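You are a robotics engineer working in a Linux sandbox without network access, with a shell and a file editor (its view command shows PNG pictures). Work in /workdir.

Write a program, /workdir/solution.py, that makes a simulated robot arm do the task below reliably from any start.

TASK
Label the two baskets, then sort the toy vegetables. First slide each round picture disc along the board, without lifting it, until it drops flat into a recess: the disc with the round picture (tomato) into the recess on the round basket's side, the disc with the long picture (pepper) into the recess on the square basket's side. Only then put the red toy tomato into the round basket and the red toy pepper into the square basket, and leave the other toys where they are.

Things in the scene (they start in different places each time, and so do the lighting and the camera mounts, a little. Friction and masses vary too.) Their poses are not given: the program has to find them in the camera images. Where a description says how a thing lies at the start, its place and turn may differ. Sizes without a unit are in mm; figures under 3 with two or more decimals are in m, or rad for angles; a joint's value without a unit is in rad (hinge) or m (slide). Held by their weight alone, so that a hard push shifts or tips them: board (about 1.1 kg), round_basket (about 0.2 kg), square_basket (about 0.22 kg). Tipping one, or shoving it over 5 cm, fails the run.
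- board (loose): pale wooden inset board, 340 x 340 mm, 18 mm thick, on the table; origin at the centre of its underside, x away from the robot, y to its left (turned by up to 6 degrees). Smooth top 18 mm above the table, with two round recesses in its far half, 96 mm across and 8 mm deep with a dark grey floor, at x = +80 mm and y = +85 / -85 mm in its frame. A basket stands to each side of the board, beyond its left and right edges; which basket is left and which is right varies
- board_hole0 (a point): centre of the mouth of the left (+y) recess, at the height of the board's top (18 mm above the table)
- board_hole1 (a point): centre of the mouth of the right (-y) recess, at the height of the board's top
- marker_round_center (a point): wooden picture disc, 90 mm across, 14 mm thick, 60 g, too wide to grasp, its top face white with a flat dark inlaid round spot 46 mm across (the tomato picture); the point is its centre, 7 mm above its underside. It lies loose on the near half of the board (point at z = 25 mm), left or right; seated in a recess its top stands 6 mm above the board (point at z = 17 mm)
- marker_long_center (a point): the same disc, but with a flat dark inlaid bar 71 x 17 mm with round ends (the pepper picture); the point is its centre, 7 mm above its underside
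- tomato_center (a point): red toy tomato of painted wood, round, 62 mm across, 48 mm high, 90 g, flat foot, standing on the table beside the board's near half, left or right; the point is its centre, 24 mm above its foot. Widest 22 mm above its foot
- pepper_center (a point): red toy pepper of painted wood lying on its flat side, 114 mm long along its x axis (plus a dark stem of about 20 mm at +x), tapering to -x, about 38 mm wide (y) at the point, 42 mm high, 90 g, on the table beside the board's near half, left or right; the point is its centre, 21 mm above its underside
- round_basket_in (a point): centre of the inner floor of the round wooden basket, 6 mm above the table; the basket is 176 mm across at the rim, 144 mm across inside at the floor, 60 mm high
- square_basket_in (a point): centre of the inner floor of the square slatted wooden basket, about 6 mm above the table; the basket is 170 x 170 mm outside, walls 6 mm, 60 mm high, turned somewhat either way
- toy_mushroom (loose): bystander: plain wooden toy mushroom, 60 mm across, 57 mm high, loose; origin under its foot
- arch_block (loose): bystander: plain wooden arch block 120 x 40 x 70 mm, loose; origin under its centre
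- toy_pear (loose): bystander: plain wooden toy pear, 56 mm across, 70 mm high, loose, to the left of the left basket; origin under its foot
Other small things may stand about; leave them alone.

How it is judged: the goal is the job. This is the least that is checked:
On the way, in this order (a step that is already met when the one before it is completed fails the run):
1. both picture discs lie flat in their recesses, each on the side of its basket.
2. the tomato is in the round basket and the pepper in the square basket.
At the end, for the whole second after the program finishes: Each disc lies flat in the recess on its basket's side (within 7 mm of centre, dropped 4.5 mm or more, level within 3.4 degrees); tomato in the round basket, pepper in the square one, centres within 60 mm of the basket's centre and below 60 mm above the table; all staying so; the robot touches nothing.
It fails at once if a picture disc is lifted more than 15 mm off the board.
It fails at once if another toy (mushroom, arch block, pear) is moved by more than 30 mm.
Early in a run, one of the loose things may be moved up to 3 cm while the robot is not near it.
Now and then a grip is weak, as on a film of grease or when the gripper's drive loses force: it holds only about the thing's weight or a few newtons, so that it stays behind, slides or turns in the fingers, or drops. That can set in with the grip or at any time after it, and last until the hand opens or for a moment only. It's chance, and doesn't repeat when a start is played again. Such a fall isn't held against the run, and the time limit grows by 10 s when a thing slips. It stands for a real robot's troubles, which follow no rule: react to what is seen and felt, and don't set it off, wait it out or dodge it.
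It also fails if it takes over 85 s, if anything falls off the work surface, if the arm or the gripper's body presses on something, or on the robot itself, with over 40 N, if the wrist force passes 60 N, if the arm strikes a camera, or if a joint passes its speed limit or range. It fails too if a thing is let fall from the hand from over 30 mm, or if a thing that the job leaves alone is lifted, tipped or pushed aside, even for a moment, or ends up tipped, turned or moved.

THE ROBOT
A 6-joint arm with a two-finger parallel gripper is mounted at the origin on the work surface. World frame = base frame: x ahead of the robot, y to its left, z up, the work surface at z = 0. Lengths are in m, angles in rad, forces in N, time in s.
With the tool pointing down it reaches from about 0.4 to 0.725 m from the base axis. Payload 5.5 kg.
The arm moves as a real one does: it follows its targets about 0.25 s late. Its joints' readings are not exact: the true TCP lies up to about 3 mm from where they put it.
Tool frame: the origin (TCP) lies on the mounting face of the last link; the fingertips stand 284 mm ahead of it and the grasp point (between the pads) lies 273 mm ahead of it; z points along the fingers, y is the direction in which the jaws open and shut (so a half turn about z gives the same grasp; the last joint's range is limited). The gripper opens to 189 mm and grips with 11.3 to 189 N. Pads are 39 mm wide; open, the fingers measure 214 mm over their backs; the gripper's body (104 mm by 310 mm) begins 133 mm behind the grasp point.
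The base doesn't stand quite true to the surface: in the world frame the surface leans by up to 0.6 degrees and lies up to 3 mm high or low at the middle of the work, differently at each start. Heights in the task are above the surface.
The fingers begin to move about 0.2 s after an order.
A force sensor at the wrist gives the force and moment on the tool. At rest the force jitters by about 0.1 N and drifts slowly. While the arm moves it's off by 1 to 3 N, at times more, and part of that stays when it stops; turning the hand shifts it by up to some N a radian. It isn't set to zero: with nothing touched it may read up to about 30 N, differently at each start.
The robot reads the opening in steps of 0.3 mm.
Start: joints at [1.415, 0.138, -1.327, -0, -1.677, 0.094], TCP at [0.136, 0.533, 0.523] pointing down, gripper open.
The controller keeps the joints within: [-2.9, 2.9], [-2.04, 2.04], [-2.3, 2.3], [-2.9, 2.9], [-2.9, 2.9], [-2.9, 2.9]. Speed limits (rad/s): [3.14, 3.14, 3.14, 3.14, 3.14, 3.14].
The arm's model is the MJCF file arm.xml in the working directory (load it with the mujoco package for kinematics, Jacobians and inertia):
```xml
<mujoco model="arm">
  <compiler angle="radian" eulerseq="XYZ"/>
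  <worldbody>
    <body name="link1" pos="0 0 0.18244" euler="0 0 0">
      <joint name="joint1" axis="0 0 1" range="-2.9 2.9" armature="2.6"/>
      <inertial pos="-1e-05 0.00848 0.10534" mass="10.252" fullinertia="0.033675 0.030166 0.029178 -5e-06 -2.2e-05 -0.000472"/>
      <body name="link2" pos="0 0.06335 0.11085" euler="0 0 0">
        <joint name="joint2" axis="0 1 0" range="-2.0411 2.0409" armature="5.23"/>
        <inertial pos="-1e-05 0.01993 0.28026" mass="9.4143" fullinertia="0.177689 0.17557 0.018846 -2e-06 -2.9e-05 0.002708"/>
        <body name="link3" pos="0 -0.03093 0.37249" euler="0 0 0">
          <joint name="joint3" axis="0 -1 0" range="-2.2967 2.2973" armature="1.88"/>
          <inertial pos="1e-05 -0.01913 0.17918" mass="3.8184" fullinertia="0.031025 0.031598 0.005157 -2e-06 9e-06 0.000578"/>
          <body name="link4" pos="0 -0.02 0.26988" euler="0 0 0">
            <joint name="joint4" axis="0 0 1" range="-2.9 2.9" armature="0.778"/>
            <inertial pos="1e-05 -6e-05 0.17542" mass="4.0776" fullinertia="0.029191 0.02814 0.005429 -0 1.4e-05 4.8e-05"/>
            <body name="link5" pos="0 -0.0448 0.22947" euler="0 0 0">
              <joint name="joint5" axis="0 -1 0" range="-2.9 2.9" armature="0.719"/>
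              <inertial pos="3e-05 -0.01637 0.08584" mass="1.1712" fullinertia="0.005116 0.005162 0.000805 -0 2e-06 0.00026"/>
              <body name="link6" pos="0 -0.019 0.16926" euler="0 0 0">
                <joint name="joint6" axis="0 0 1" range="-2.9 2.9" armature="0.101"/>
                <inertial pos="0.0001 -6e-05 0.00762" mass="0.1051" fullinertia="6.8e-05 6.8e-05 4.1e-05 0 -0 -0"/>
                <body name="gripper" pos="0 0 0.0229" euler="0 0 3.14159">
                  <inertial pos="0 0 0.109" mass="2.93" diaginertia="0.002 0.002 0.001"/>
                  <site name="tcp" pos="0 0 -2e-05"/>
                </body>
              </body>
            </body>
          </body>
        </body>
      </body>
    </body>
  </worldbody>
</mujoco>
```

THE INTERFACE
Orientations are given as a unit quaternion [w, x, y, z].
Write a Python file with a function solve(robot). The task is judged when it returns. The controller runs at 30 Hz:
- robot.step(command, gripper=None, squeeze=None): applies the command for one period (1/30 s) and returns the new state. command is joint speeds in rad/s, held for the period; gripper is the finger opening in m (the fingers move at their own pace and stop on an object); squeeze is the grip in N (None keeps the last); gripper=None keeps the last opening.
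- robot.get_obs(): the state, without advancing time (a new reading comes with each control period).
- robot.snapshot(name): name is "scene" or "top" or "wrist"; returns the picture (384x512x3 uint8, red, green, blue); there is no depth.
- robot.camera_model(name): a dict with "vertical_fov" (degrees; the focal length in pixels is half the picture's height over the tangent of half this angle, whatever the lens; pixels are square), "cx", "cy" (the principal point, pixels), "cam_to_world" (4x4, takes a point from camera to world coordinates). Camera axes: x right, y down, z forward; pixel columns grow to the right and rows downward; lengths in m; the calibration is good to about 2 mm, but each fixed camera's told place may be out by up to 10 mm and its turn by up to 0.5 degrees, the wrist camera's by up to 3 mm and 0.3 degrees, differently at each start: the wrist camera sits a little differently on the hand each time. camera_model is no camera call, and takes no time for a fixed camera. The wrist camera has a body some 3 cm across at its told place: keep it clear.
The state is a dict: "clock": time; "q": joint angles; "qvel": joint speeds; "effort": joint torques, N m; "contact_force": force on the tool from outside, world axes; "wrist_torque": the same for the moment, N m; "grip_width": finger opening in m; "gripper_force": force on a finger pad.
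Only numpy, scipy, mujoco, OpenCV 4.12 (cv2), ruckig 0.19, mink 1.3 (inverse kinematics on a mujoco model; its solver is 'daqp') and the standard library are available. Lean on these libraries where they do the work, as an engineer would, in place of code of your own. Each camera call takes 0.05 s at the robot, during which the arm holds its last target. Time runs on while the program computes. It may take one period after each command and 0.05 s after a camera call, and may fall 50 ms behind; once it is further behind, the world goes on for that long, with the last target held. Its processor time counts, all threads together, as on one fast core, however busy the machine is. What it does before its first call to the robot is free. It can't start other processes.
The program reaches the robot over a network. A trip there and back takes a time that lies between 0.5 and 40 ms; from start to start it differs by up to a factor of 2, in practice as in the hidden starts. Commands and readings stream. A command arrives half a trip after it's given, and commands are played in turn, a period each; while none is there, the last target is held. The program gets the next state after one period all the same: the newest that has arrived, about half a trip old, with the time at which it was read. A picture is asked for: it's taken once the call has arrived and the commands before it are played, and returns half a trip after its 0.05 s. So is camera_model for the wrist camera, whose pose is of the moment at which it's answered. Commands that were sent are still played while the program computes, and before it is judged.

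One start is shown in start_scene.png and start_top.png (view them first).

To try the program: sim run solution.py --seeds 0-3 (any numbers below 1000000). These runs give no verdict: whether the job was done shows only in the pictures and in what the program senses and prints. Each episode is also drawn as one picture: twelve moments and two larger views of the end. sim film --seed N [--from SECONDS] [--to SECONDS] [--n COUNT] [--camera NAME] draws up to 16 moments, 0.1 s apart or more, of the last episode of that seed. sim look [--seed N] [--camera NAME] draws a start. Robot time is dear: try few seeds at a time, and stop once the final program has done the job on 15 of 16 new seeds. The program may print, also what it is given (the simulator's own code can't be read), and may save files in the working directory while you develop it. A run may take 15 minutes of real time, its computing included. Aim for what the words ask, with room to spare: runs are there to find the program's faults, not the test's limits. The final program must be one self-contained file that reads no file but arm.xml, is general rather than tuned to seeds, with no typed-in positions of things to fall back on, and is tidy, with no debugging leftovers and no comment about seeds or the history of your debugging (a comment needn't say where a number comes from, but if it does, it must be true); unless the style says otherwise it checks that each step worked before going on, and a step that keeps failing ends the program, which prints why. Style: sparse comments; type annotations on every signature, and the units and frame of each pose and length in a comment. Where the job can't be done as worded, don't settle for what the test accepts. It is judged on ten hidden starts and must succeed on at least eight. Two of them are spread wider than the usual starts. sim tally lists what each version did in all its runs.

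View /workdir/start_scene.png

View /workdir/start_top.png

```bash
cd /workdir; ls -la; cat arm.xml | head -5; sim --help; sim run --help; sim look --help; sim film --help; nproc
```

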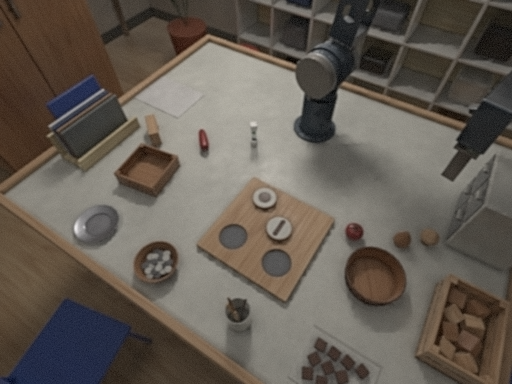

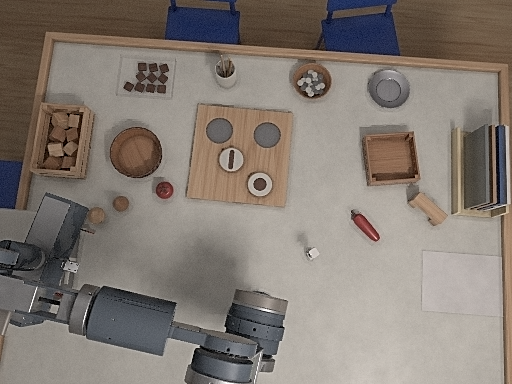

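```text
total 604
drwxr-xr-x  3 agent agent   4096 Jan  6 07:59 .
drwxr-xr-x 23 root  root    4096 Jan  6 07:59 ..
-rw-r--r--  1 agent agent   2089 Jan  1  1970 arm.xml
drwxr-xr-x  2 agent agent   4096 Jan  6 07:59 pics
-rw-r--r--  1 agent agent 293178 Jan  1  1970 start_scene.png
-rw-r--r--  1 agent agent 307021 Jan  1  1970 start_top.png
<mujoco model="arm">
  <compiler angle="radian" eulerseq="XYZ"/>
  <worldbody>
    <body name="link1" pos="0 0 0.18244" euler="0 0 0">
      <joint name="joint1" axis="0 0 1" range="-2.9 2.9" armature="2.6"/>
usage: sim [-h] {run,look,film,tally} ...

positional arguments:
  {run,look,film,tally}

options:
  -h, --help            show this help message and exit
usage: sim run [-h] [--seeds SEEDS] [--film] program

positional arguments:
  program

options:
  -h, --help     show this help message and exit
  --seeds SEEDS
  --film
usage: sim look [-h] [--seed SEED] [--camera CAMERA]

options:
  -h, --help       show this help message and exit
  --seed SEED
  --camera CAMERA
usage: sim film [-h] [--seed SEED] [--from START] [--to STOP] [--n N]
                [--camera CAMERA]

options:
  -h, --help       show this help message and exit
  --seed SEED
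  --from START
  --to STOP
  --n N
  --camera CAMERA
4
```

```bash
cd /workdir; for s in 0 1 2 3 4 5 6 7; do sim look --seed $s --camera top; done; sim look --seed 0 --camera wrist; sim look --seed 0; ls pics; sim tally; python -c "import cv2,mujoco,ruckig,mink,matplotlib"
```

```text
picture: /workdir/pics/look_1.png
picture: /workdir/pics/look_2.png
picture: /workdir/pics/look_3.png
picture: /workdir/pics/look_4.png
picture: /workdir/pics/look_5.png
picture: /workdir/pics/look_6.png
picture: /workdir/pics/look_7.png
picture: /workdir/pics/look_8.png
picture: /workdir/pics/look_9.png
picture: /workdir/pics/look_10.png
look_1.png
look_10.png
look_2.png
look_3.png
look_4.png
look_5.png
look_6.png
look_7.png
look_8.png
look_9.png
no runs yet
Traceback (most recent call last):
  File "<string>", line 1, in <module>
    import cv2,mujoco,ruckig,mink,matplotlib
ModuleNotFoundError: No module named 'matplotlib'
```

```bash
cd /workdir; cat > /tmp/mont.py <<'E'
import cv2,sys,numpy as np
out=sys.argv[1]; c=int(sys.argv[2]); ims=[cv2.imread(f) for f in sys.argv[3:]]
while len(ims)%c: ims.append(np.zeros_like(ims[0]))
cv2.imwrite(out,np.vstack([np.hstack(ims[i:i+c]) for i in range(0,len(ims),c)]))
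E
python /tmp/mont.py /tmp/m.png 3 pics/look_{1,2,3,4,5,6,7,8,9}.png; python -c "
import cv2;print(cv2.imread('pics/look_1.png').shape)"
```

View /tmp/m.png

```text
(384, 512, 3)
```

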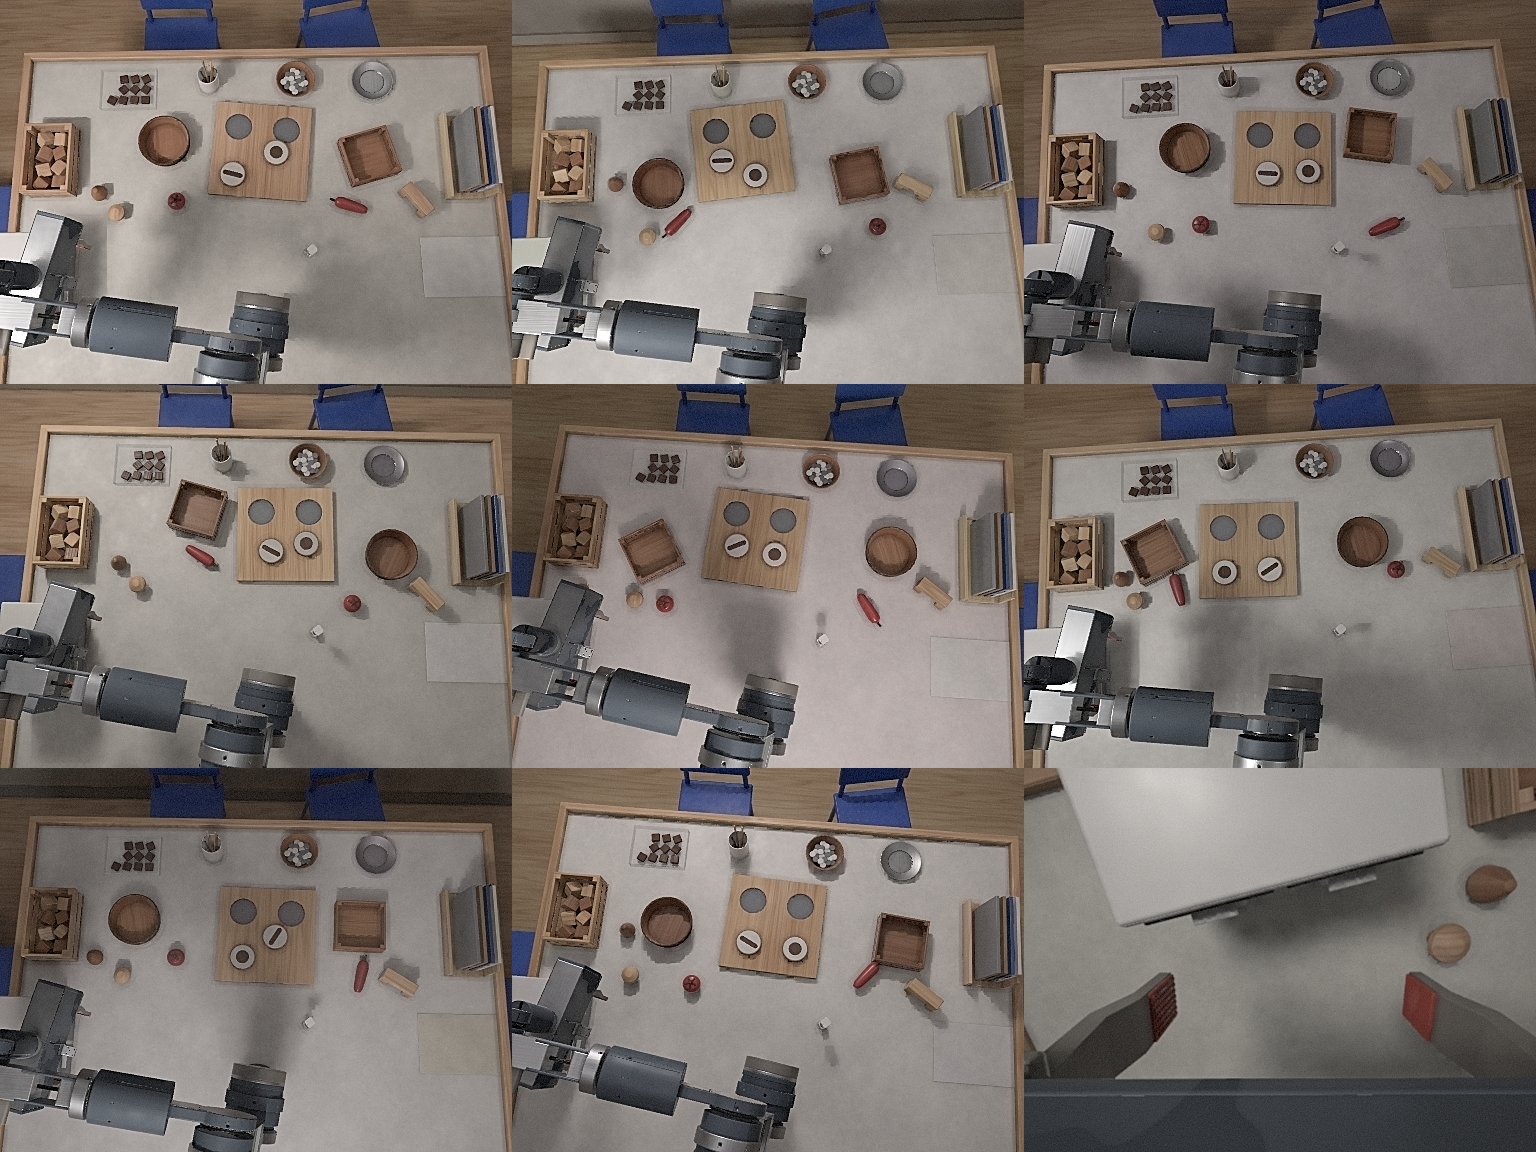

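```bash
cd /workdir; mkdir -p dev; python -c "
import cv2
cv2.imwrite('/tmp/a.png',cv2.resize(cv2.imread('pics/look_10.png'),None,fx=3,fy=3,interpolation=cv2.INTER_CUBIC))"
cat > dev/p0.py <<'E'
import numpy as np, cv2, pickle
def solve(robot):
    np.set_printoptions(precision=4,suppress=True)
    o=robot.get_obs(); print(o)
    d={}
    for n in ['top','scene','wrist']:
        d[n]=(robot.snapshot(n),robot.camera_model(n)); print(n,d[n][1])
    d['obs']=o
    pickle.dump(d,open('dev/p0.pkl','wb'))
E
sim run dev/p0.py --seeds 0
```

View /tmp/a.png

```text
seed 0: ran (1.52 s)
  peaks (forces smoothed over 0.04 s; joint_speed as a share of its limit): {'wrist_N': 0.05, 'joint_speed': 0.0}
  printed:
    {'clock': 0.0, 'q': array([ 1.4146,  0.138 , -1.3278,  0.0001, -1.6767,  0.0936]), 'qvel': array([ 0.0007, -0.0004, -0.0017, -0.001 , -0.0013, -0.0002]), 'effort': array([ -0.0213, -70.5372,  49.7265,  -3.3636,  -0.0261,   0.0028]), 'contact_force': array([  6.1496,  11.957 , -20.0368]), 'wrist_torque': array([ 0.309 , -0.3772, -0.1296]), 'gripper_force': 0.0, 'grip_width': 0.188574}
    top {'vertical_fov': 41.82902606822222, 'cx': 260.5488437756601, 'cy': 184.4777182825973, 'cam_to_world': array([[-0.0221, -0.9772,  0.211 ,  0.0973],
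           [-0.9997,  0.0233,  0.0033, -0.0157],
           [-0.0081, -0.2108, -0.9775,  1.7211],
           [ 0.    ,  0.    ,  0.    ,  1.    ]])}
    scene {'vertical_fov': 62.01264873883591, 'cx': 259.0734881841573, 'cy': 189.44224666702303, 'cam_to_world': array([[-0.5315,  0.6859, -0.4971,  1.0136],
           [ 0.8469,  0.4408, -0.2972,  0.3511],
           [ 0.0153, -0.579 , -0.8152,  0.9883],
           [ 0.    ,  0.    ,  0.    ,  1.    ]])}
    wrist {'vertical_fov': 63.329825950383785, 'cx': 256.93091202333335, 'cy': 190.82742357869608, 'cam_to_world': array([[ 0.9691, -0.2384, -0.0633,  0.1512],
           [-0.2466, -0.9384, -0.2421,  0.6223],
           [-0.0017,  0.2502, -0.9682,  0.4831],
           [ 0.    ,  0.    ,  0.    ,  1.    ]])}
1 run
```

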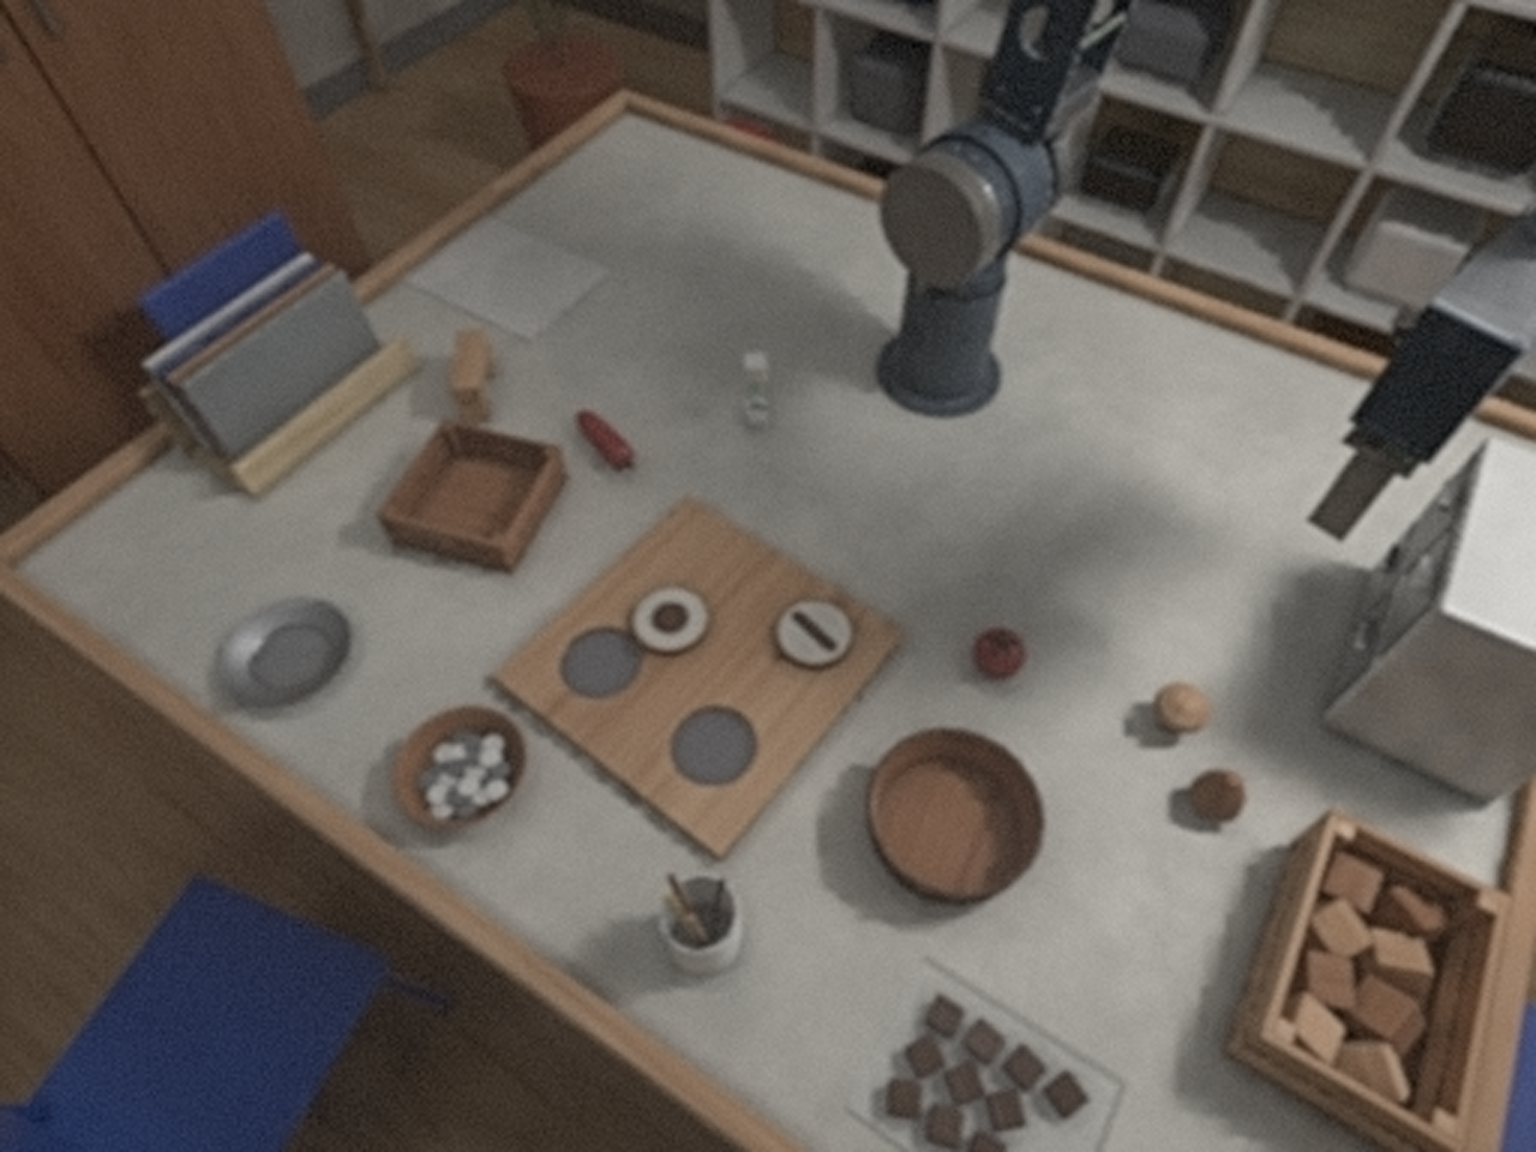

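```bash
cd /workdir; cat > dev/u.py <<'E'
import numpy as np, cv2, pickle, mujoco
np.set_printoptions(precision=4,suppress=True,linewidth=150)
def proj(cm,P):
    T=np.array(cm['cam_to_world']); f=192/np.tan(np.radians(cm['vertical_fov'])/2)
    c=(P-T[:3,3])@T[:3,:3]
    return np.stack([f*c[...,0]/c[...,2]+cm['cx'],f*c[...,1]/c[...,2]+cm['cy']],-1)
def rect(img,cm,z,x=(0,1.0),y=(-.8,.8),r=.001,grid=True):
    X,Y=np.meshgrid(np.arange(x[1],x[0],-r),np.arange(y[1],y[0],-r),indexing='ij')
    uv=proj(cm,np.stack([X,Y,X*0+z],-1)).astype(np.float32)
    o=cv2.remap(img,uv[...,0],uv[...,1],cv2.INTER_CUBIC)[...,::-1].copy()
    if grid:
      for a in np.arange(-1,1.01,.1):
        i=int(round((x[1]-a)/r)); j=int(round((y[1]-a)/r))
        cv2.line(o,(0,i),(o.shape[1],i),(0,120,0),1); cv2.line(o,(j,0),(j,o.shape[0]),(0,120,0),1)
        cv2.putText(o,'%.1f'%a,(0,i),0,.5,(0,255,255));cv2.putText(o,'%.1f'%a,(j,12),0,.5,(0,255,255))
    return o
m=mujoco.MjModel.from_xml_path('/workdir/arm.xml'); d=mujoco.MjData(m)
def fk(q):
    d.qpos[:]=q; mujoco.mj_kinematics(m,d); T=np.eye(4); T[:3,:3]=d.site_xmat[0].reshape(3,3); T[:3,3]=d.site_xpos[0]; return T
E
cd dev; python -c "
from u import *
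D=pickle.load(open('p0.pkl','rb'))
T=fk(D['obs']['q']);print(T);print(np.linalg.inv(T)@D['wrist'][1]['cam_to_world'])
cv2.imwrite('/tmp/a.png',np.vstack([rect(*D['top'],0.0,r=.0013),rect(*D['scene'],0.0,r=.0013)]))
"
```

View /tmp/a.png

```text
[[ 0.2472  0.969  -0.0002  0.1359]
 [ 0.969  -0.2472 -0.0009  0.533 ]
 [-0.0009 -0.     -1.      0.5224]
 [ 0.      0.      0.      1.    ]]
[[ 0.0006 -0.9684 -0.2494  0.0903]
 [ 1.      0.001  -0.0014 -0.0073]
 [ 0.0016 -0.2494  0.9684  0.0393]
 [ 0.      0.      0.      1.    ]]
```

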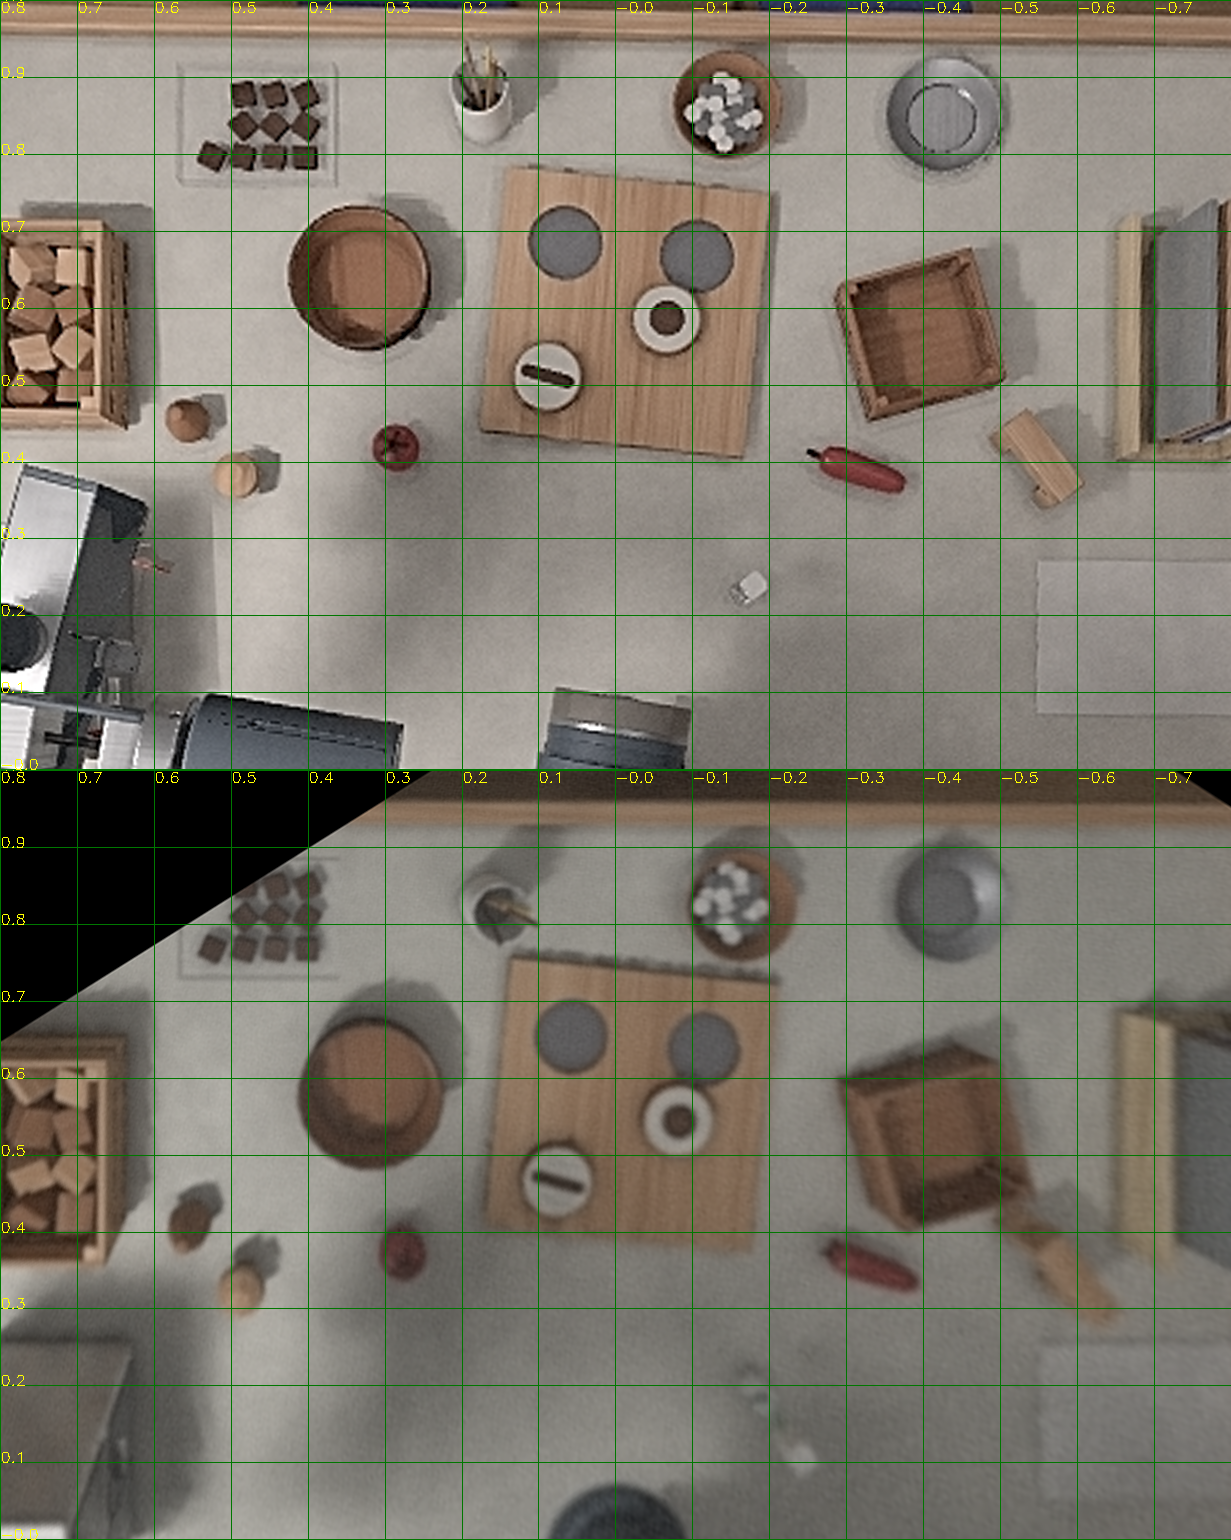

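```bash
cd /workdir; cat > dev/p1.py <<'E'
import numpy as np, cv2, pickle, mujoco, mink, ruckig
DT=1/30
class Arm:
    def __init__(s,robot):
        s.m=mujoco.MjModel.from_xml_path('arm.xml'); s.c=mink.Configuration(s.m)
        s.task=mink.FrameTask('tcp','site',1.0,1.0); s.r=robot; s.o=robot.get_obs(); s.q=s.o['q'].copy(); s.p=s.fk(s.q); s.log=[]; s.g=None
    def fk(s,q):
        s.c.update(q); T=s.c.get_transform_frame_to_world('tcp','site').as_matrix()
        return np.r_[T[:3,3]+.284*T[:3,2],np.arctan2(T[1,0],T[0,0])]
    def go(s,p):
        c,n=np.cos(p[3]),np.sin(p[3]); T=np.eye(4); T[:3,:3]=[[c,n,0],[n,-c,0],[0,0,-1]]; T[:3,3]=p[:3]+[0,0,.284]
        s.task.set_target(mink.SE3.from_matrix(T)); s.c.update(s.q)
        for _ in range(2): s.c.integrate_inplace(mink.solve_ik(s.c,[s.task],1.0,'daqp',damping=1e-6),1.0)
        q=s.c.q.copy(); s.o=s.r.step((q-s.q)/DT,gripper=s.g); s.q=q; s.p=np.array(p)
        s.log.append(np.r_[s.o['clock'],p,s.fk(s.o['q']),s.o['contact_force'],s.o['grip_width'],s.o['gripper_force'],s.q,s.o['q']])
    def move(s,p,v=.4):
        p=np.array(p,float); a=s.p.copy(); L=max(np.linalg.norm(p[:3]-a[:3]),abs(p[3]-a[3])*.25,1e-5)
        i=ruckig.InputParameter(1); i.current_position=[0];i.target_position=[L];i.max_velocity=[v];i.max_acceleration=[1.0];i.max_jerk=[8.]
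        tr=ruckig.Trajectory(1); ruckig.Ruckig(1).calculate(i,tr)
        for t in np.arange(DT,tr.duration+DT,DT): s.go(a+(p-a)*tr.at_time(min(t,tr.duration))[0][0]/L)
    def wait(s,t):
        for _ in range(int(t*30)): s.go(s.p)
def solve(robot):
    A=Arm(robot); S=[]
    def snap(n='wrist'):
        S.append((n,robot.snapshot(n),robot.camera_model(n),robot.get_obs(),A.p.copy()))
    snap('top')
    for p in [(.55,0,.24,0),(.55,0,.12,0),(.55,0,.12,1.5),(.55,0,.12,-1.5),(.33,.29,.13,0),(.55,.33,.13,0),(.5,-.39,.13,0),(.33,-.32,.13,0)]:
        A.move(p); A.wait(.8); snap()
    A.g=.05
    A.move((.48,-.07,.12,0)); A.move((.48,-.07,.028,0)); A.wait(.8); snap(); snap('scene'); snap('top')
    f0=A.o['contact_force'][2]
    while A.o['contact_force'][2]-f0<3 and A.p[2]>.008: A.go(A.p-[0,0,.005*DT,0])
    A.wait(.6); snap()
    A.move(A.p+[0,0,.1,0]); A.g=0; A.wait(1); snap()
    pickle.dump((S,np.array(A.log)),open('dev/p1.pkl','wb'))
E
sim run dev/p1.py --seeds 0; cd dev; python -c "
from u import *
S,L=pickle.load(open('p1.pkl','rb'))
for i,(n,im,cm,o,p) in enumerate(S):
    cv2.imwrite(f'/tmp/s{i:02d}.png',im[...,::-1])
    if n=='wrist': T=fk(o['q']);X=np.linalg.inv(T)@cm['cam_to_world'];print(p,T[:3,3]+.284*T[:3,2]-p[:3],X[:3,3],X[:3,2],o['contact_force'])
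print(L[:90:2,:9])
k=np.argmax(L[:,11]);print(L[k-45:k+25][:,[0,3,7,9,10,11,12]])
"; python /tmp/mont.py /tmp/m.png 3 /tmp/s{01,02,03,05,06,07,08,09,10,11,12,13}.png
```

View /tmp/m.png

```text
seed 0: ran (28.94 s)
  peaks (forces smoothed over 0.04 s; joint_speed as a share of its limit): {'wrist_N': 25.7, 'joint_speed': 0.51}
seed 0 drawn, picture: /workdir/pics/film_2_0.png
1 run
[0.55 0.   0.24 0.  ] [0.0001 0.0001 0.0004] [ 0.0903 -0.0073  0.0393] [-0.2494 -0.0014  0.9684] [  7.1329  10.9456 -20.251 ]
[0.55 0.   0.12 0.  ] [0.0003 0.0001 0.0005] [ 0.0903 -0.0073  0.0393] [-0.2494 -0.0014  0.9684] [  7.0906  10.9156 -20.1182]
[0.55 0.   0.12 1.5 ] [0.0002 0.0001 0.0004] [ 0.0903 -0.0073  0.0393] [-0.2494 -0.0014  0.9684] [  5.8732  12.2835 -20.046 ]
[ 0.55  0.    0.12 -1.5 ] [ 0.0003 -0.0003  0.0005] [ 0.0903 -0.0073  0.0393] [-0.2494 -0.0014  0.9684] [  6.0638   9.6197 -20.01  ]
[0.33 0.29 0.13 0.  ] [ 0.0003 -0.0003  0.0001] [ 0.0903 -0.0073  0.0393] [-0.2494 -0.0014  0.9684] [  7.2536  11.0516 -20.0366]
[0.55 0.33 0.13 0.  ] [ 0.0004 -0.0002  0.0005] [ 0.0903 -0.0073  0.0393] [-0.2494 -0.0014  0.9684] [  6.9513  10.795  -20.1329]
[ 0.5  -0.39  0.13  0.  ] [0.0003 0.     0.0004] [ 0.0903 -0.0073  0.0393] [-0.2494 -0.0014  0.9684] [  7.1013  11.1548 -20.0671]
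[ 0.33 -0.32  0.13  0.  ] [ 0.0003 -0.0001  0.0004] [ 0.0903 -0.0073  0.0393] [-0.2494 -0.0014  0.9684] [  7.2855  11.0483 -19.6845]
[ 0.48  -0.07   0.028  0.   ] [0.0004 0.0001 0.0004] [ 0.0903 -0.0073  0.0393] [-0.2494 -0.0014  0.9684] [  7.1641  11.1314 -19.9873]
[ 0.48   -0.07    0.0177  0.    ] [0.0004 0.0001 0.0017] [ 0.0903 -0.0073  0.0393] [-0.2494 -0.0014  0.9684] [ 1.0242 11.6568  4.9977]
[ 0.48   -0.07    0.1177  0.    ] [0.0002 0.0001 0.0003] [ 0.0903 -0.0073  0.0393] [-0.2494 -0.0014  0.9684] [  7.2373  11.1203 -20.1661]
[[0.0917 0.1359 0.5327 0.2384 1.3209 0.1359 0.5328 0.2384 1.321 ]
 [0.1583 0.1367 0.5317 0.2384 1.3184 0.1359 0.5328 0.2384 1.321 ]
 [0.225  0.1396 0.528  0.2385 1.3091 0.1359 0.5328 0.2384 1.321 ]
 [0.2917 0.1452 0.5207 0.2385 1.2912 0.1359 0.5328 0.2391 1.321 ]
 [0.3583 0.1536 0.51   0.2385 1.2645 0.1368 0.5323 0.2406 1.3188]
 [0.425  0.1647 0.4957 0.2385 1.2292 0.1394 0.5286 0.2409 1.3099]
 [0.4917 0.1784 0.478  0.2386 1.1852 0.1442 0.5226 0.2406 1.2948]
 [0.5583 0.1942 0.4577 0.2387 1.135  0.1514 0.5136 0.2403 1.2725]
 [0.625  0.2105 0.4367 0.2387 1.0828 0.1611 0.5018 0.2403 1.2431]
 [0.6917 0.2269 0.4157 0.2388 1.0306 0.173  0.4873 0.2405 1.2067]
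 [0.7583 0.2433 0.3946 0.2388 0.9784 0.1867 0.4706 0.2408 1.1649]
 [0.825  0.2596 0.3735 0.2389 0.9262 0.2016 0.4525 0.241  1.1191]
 [0.8917 0.276  0.3525 0.239  0.874  0.2173 0.4335 0.2412 1.0709]
 [0.9583 0.2924 0.3314 0.239  0.8218 0.2335 0.4141 0.2412 1.0211]
 [1.025  0.3087 0.3104 0.2391 0.7696 0.2501 0.3943 0.2413 0.9703]
 [1.0917 0.3251 0.2893 0.2392 0.7174 0.2668 0.3743 0.2412 0.9179]
 [1.1583 0.3415 0.2683 0.2392 0.6652 0.2832 0.3535 0.2412 0.8639]
 [1.225  0.3578 0.2472 0.2393 0.613  0.2996 0.3325 0.2411 0.812 ]
 [1.2917 0.3742 0.2262 0.2393 0.5608 0.3161 0.3116 0.2411 0.76  ]
 [1.3583 0.3906 0.2051 0.2394 0.5086 0.3325 0.2906 0.241  0.7079]
 [1.425  0.4069 0.1841 0.2395 0.4564 0.3488 0.2696 0.241  0.6557]
 [1.4917 0.4233 0.163  0.2395 0.4042 0.3645 0.248  0.2409 0.6035]
 [1.5583 0.4397 0.142  0.2396 0.352  0.3789 0.2256 0.2392 0.5513]
 [1.625  0.456  0.1209 0.2396 0.2998 0.3939 0.2039 0.2383 0.4991]
 [1.6917 0.4724 0.0998 0.2397 0.2476 0.4093 0.1827 0.2383 0.4469]
 [1.7583 0.4888 0.0788 0.2398 0.1954 0.4248 0.1616 0.2384 0.3947]
 [1.825  0.5047 0.0583 0.2398 0.1445 0.4406 0.1407 0.2386 0.3424]
 [1.8917 0.5189 0.04   0.2399 0.0991 0.4568 0.12   0.2389 0.2903]
 [1.9583 0.5305 0.0251 0.2399 0.0622 0.4728 0.0995 0.2391 0.2388]
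 [2.025  0.5393 0.0137 0.24   0.034  0.488  0.0796 0.2393 0.1907]
 [2.0917 0.5455 0.0058 0.24   0.0145 0.5022 0.0613 0.2394 0.1474]
 [2.1583 0.5489 0.0015 0.24   0.0037 0.5146 0.045  0.2394 0.1075]
 [2.225  0.5499 0.0001 0.24   0.0002 0.5251 0.0314 0.2394 0.0745]
 [2.2917 0.55   0.     0.24   0.     0.5332 0.0207 0.2393 0.0491]
 [2.3583 0.55   0.     0.24   0.     0.5395 0.0132 0.2394 0.031 ]
 [2.425  0.55   0.     0.24   0.     0.5436 0.0082 0.2398 0.0191]
 [2.4917 0.55   0.     0.24   0.     0.5461 0.005  0.24   0.0117]
 [2.5583 0.55   0.     0.24   0.     0.5476 0.0031 0.2402 0.0072]
 [2.625  0.55   0.     0.24   0.     0.5486 0.002  0.2403 0.0045]
 [2.6917 0.55   0.     0.24   0.     0.5493 0.0013 0.2404 0.0029]
 [2.7583 0.55   0.     0.24   0.     0.5496 0.0009 0.2404 0.0019]
 [2.825  0.55   0.     0.24   0.     0.5498 0.0006 0.2404 0.0013]
 [2.8917 0.55   0.     0.24   0.     0.55   0.0005 0.2404 0.0009]
 [2.9583 0.55   0.     0.24   0.     0.55   0.0004 0.2404 0.0006]
 [3.025  0.55   0.     0.24   0.     0.5501 0.0003 0.2404 0.0004]]
[[ 24.4083   0.021    0.0226   7.138   10.8808 -19.8316   0.0499]
 [ 24.4417   0.0208   0.0225   7.0166  10.6947 -19.812    0.0499]
 [ 24.475    0.0207   0.0223   6.9571  10.7831 -19.8941   0.0499]
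 [ 24.5083   0.0205   0.0221   7.0003  10.6882 -19.7939   0.0499]
 [ 24.5417   0.0203   0.022    7.061   10.91   -19.8226   0.0499]
 [ 24.575    0.0202   0.0218   7.1962  10.9946 -19.908    0.0499]
 [ 24.6083   0.02     0.0216   7.3124  11.0965 -19.7071   0.0499]
 [ 24.6417   0.0198   0.0215   7.082   11.1565 -19.9198   0.0499]
 [ 24.675    0.0197   0.0213   7.0673  11.0976 -19.7568   0.0499]
 [ 24.7083   0.0195   0.0211   6.8562  10.9745 -19.8947   0.0499]
 [ 24.7417   0.0193   0.021    6.7406  10.8503 -19.8366   0.0499]
 [ 24.775    0.0192   0.0208   6.7858  11.0647 -19.8638   0.0499]
 [ 24.8083   0.019    0.0206   6.7219  11.1609 -19.928    0.0499]
 [ 24.8417   0.0188   0.0205   7.2851  11.1206 -19.9318   0.0499]
 [ 24.875    0.0187   0.0203   6.9185  11.1415 -19.896    0.0499]
 [ 24.9083   0.0185   0.0201   6.8118  11.1407 -19.944    0.0499]
 [ 24.9417   0.0183   0.02     7.0465  11.1341 -20.1078   0.0499]
 [ 24.975    0.0182   0.0198   7.0499  10.8994 -19.993    0.0499]
 [ 25.0083   0.018    0.0196   6.8827  10.8227 -19.8989   0.0499]
 [ 25.0417   0.0178   0.0195   6.9396  10.8456 -18.6239   0.0499]
 [ 25.075    0.0177   0.0194   5.5072  11.1372 -11.8611   0.0499]
 [ 25.1083   0.0177   0.0194   5.5051  11.2224 -10.0704   0.0499]
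 [ 25.1417   0.0177   0.0194   4.4018  11.2011  -6.951    0.0499]
 [ 25.175    0.0177   0.0194   3.2313  11.4021  -3.9566   0.0499]
 [ 25.2083   0.0177   0.0194   3.2551  11.5599  -2.0805   0.0499]
 [ 25.2417   0.0177   0.0194   3.2245  11.4702  -0.7506   0.0499]
 [ 25.275    0.0177   0.0194   1.3038  11.6531   1.4857   0.0499]
 [ 25.3083   0.0177   0.0194   1.1136  11.6464   2.3605   0.0499]
 [ 25.3417   0.0177   0.0194   1.0277  11.7453   2.8958   0.0499]
 [ 25.375    0.0177   0.0194   1.0862  11.6934   3.4231   0.0499]
 [ 25.4083   0.0177   0.0194   1.0296  11.8332   3.7538   0.0499]
 [ 25.4417   0.0177   0.0194   1.0165  11.7348   4.0456   0.0499]
 [ 25.475    0.0177   0.0194   1.0938  11.8069   4.2181   0.0499]
 [ 25.5083   0.0177   0.0194   1.0725  11.662    4.5175   0.0499]
 [ 25.5417   0.0177   0.0194   1.0292  11.7312   4.622    0.0499]
 [ 25.575    0.0177   0.0194   1.0014  11.76     4.7362   0.0499]
 [ 25.6083   0.0177   0.0194   1.0924  11.7155   4.781    0.0499]
 [ 25.6417   0.0177   0.0194   1.0029  11.821    4.7599   0.0499]
 [ 25.675    0.0177   0.0194   1.0375  11.7233   4.886    0.0499]
 [ 25.7833   0.0177   0.0194   1.1154  11.8197   4.9808   0.0499]
 [ 25.8167   0.0181   0.0194   0.9367  11.7319   4.9911   0.0499]
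 [ 25.85     0.019    0.0194   1.0078  11.7041   4.9734   0.0499]
 [ 25.8833   0.0208   0.0194   1.0552  11.7558   4.9552   0.0499]
 [ 25.9167   0.0237   0.0194   1.0311  11.7685   4.9468   0.0499]
 [ 25.95     0.0278   0.0194   1.0268  11.7828   5.0065   0.0499]
 [ 25.9833   0.0329   0.0194   1.0324  11.7813   5.05     0.0499]
 [ 26.0167   0.0392   0.0194   1.0352  11.7279   4.958    0.0499]
 [ 26.05     0.0464   0.0194   8.188   11.2102   0.4306   0.0499]
 [ 26.0833   0.0545   0.0195  10.6932  10.6318 -19.9679   0.0499]
 [ 26.1167   0.063    0.0201   6.6394  10.6206 -23.1954   0.0499]
 [ 26.15     0.0716   0.0219   5.6899  10.4614 -25.363    0.0499]
 [ 26.1833   0.0801   0.0255   4.7977  10.6698 -24.755    0.0499]
 [ 26.2167   0.0882   0.0306   5.7648  11.4081 -22.8998   0.0499]
 [ 26.25     0.0956   0.0364   6.8708  10.3405 -20.9333   0.0499]
 [ 26.2833   0.1019   0.0428   6.894   11.4776 -20.7688   0.0499]
 [ 26.3167   0.1071   0.0495   7.3337  10.5544 -21.0604   0.0499]
 [ 26.35     0.1113   0.0564   7.5023  10.0171 -20.3498   0.0499]
 [ 26.3833   0.1143   0.0633   7.3617   9.2262 -19.7977   0.0499]
 [ 26.4167   0.1162   0.0701   7.9558  10.0976 -19.1785   0.0499]
 [ 26.45     0.1172   0.0766   7.4723  10.4168 -19.0148   0.0499]
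 [ 26.4833   0.1176   0.0826   7.506   11.0494 -17.8909   0.0499]
 [ 26.5167   0.1177   0.0881   7.1717  11.6855 -18.5117   0.0499]
 [ 26.55     0.1177   0.0928   7.2268  11.2039 -19.2384   0.0499]
 [ 26.5833   0.1177   0.0972   7.0271  10.4859 -18.4847   0.0499]
 [ 26.6167   0.1177   0.101    6.2927  11.3828 -18.1939   0.0499]
 [ 26.65     0.1177   0.1042   7.0941  11.4952 -18.3536   0.0499]
 [ 26.6833   0.1177   0.1069   6.8292  11.435  -18.554    0.0499]
 [ 26.7167   0.1177   0.1091   6.8593  10.8101 -19.012    0.0499]
 [ 26.75     0.1177   0.1109   7.0746  10.3852 -19.4126   0.0499]
 [ 26.7833   0.1177   0.1123   6.8459  10.6818 -19.3676   0.049 ]]
```

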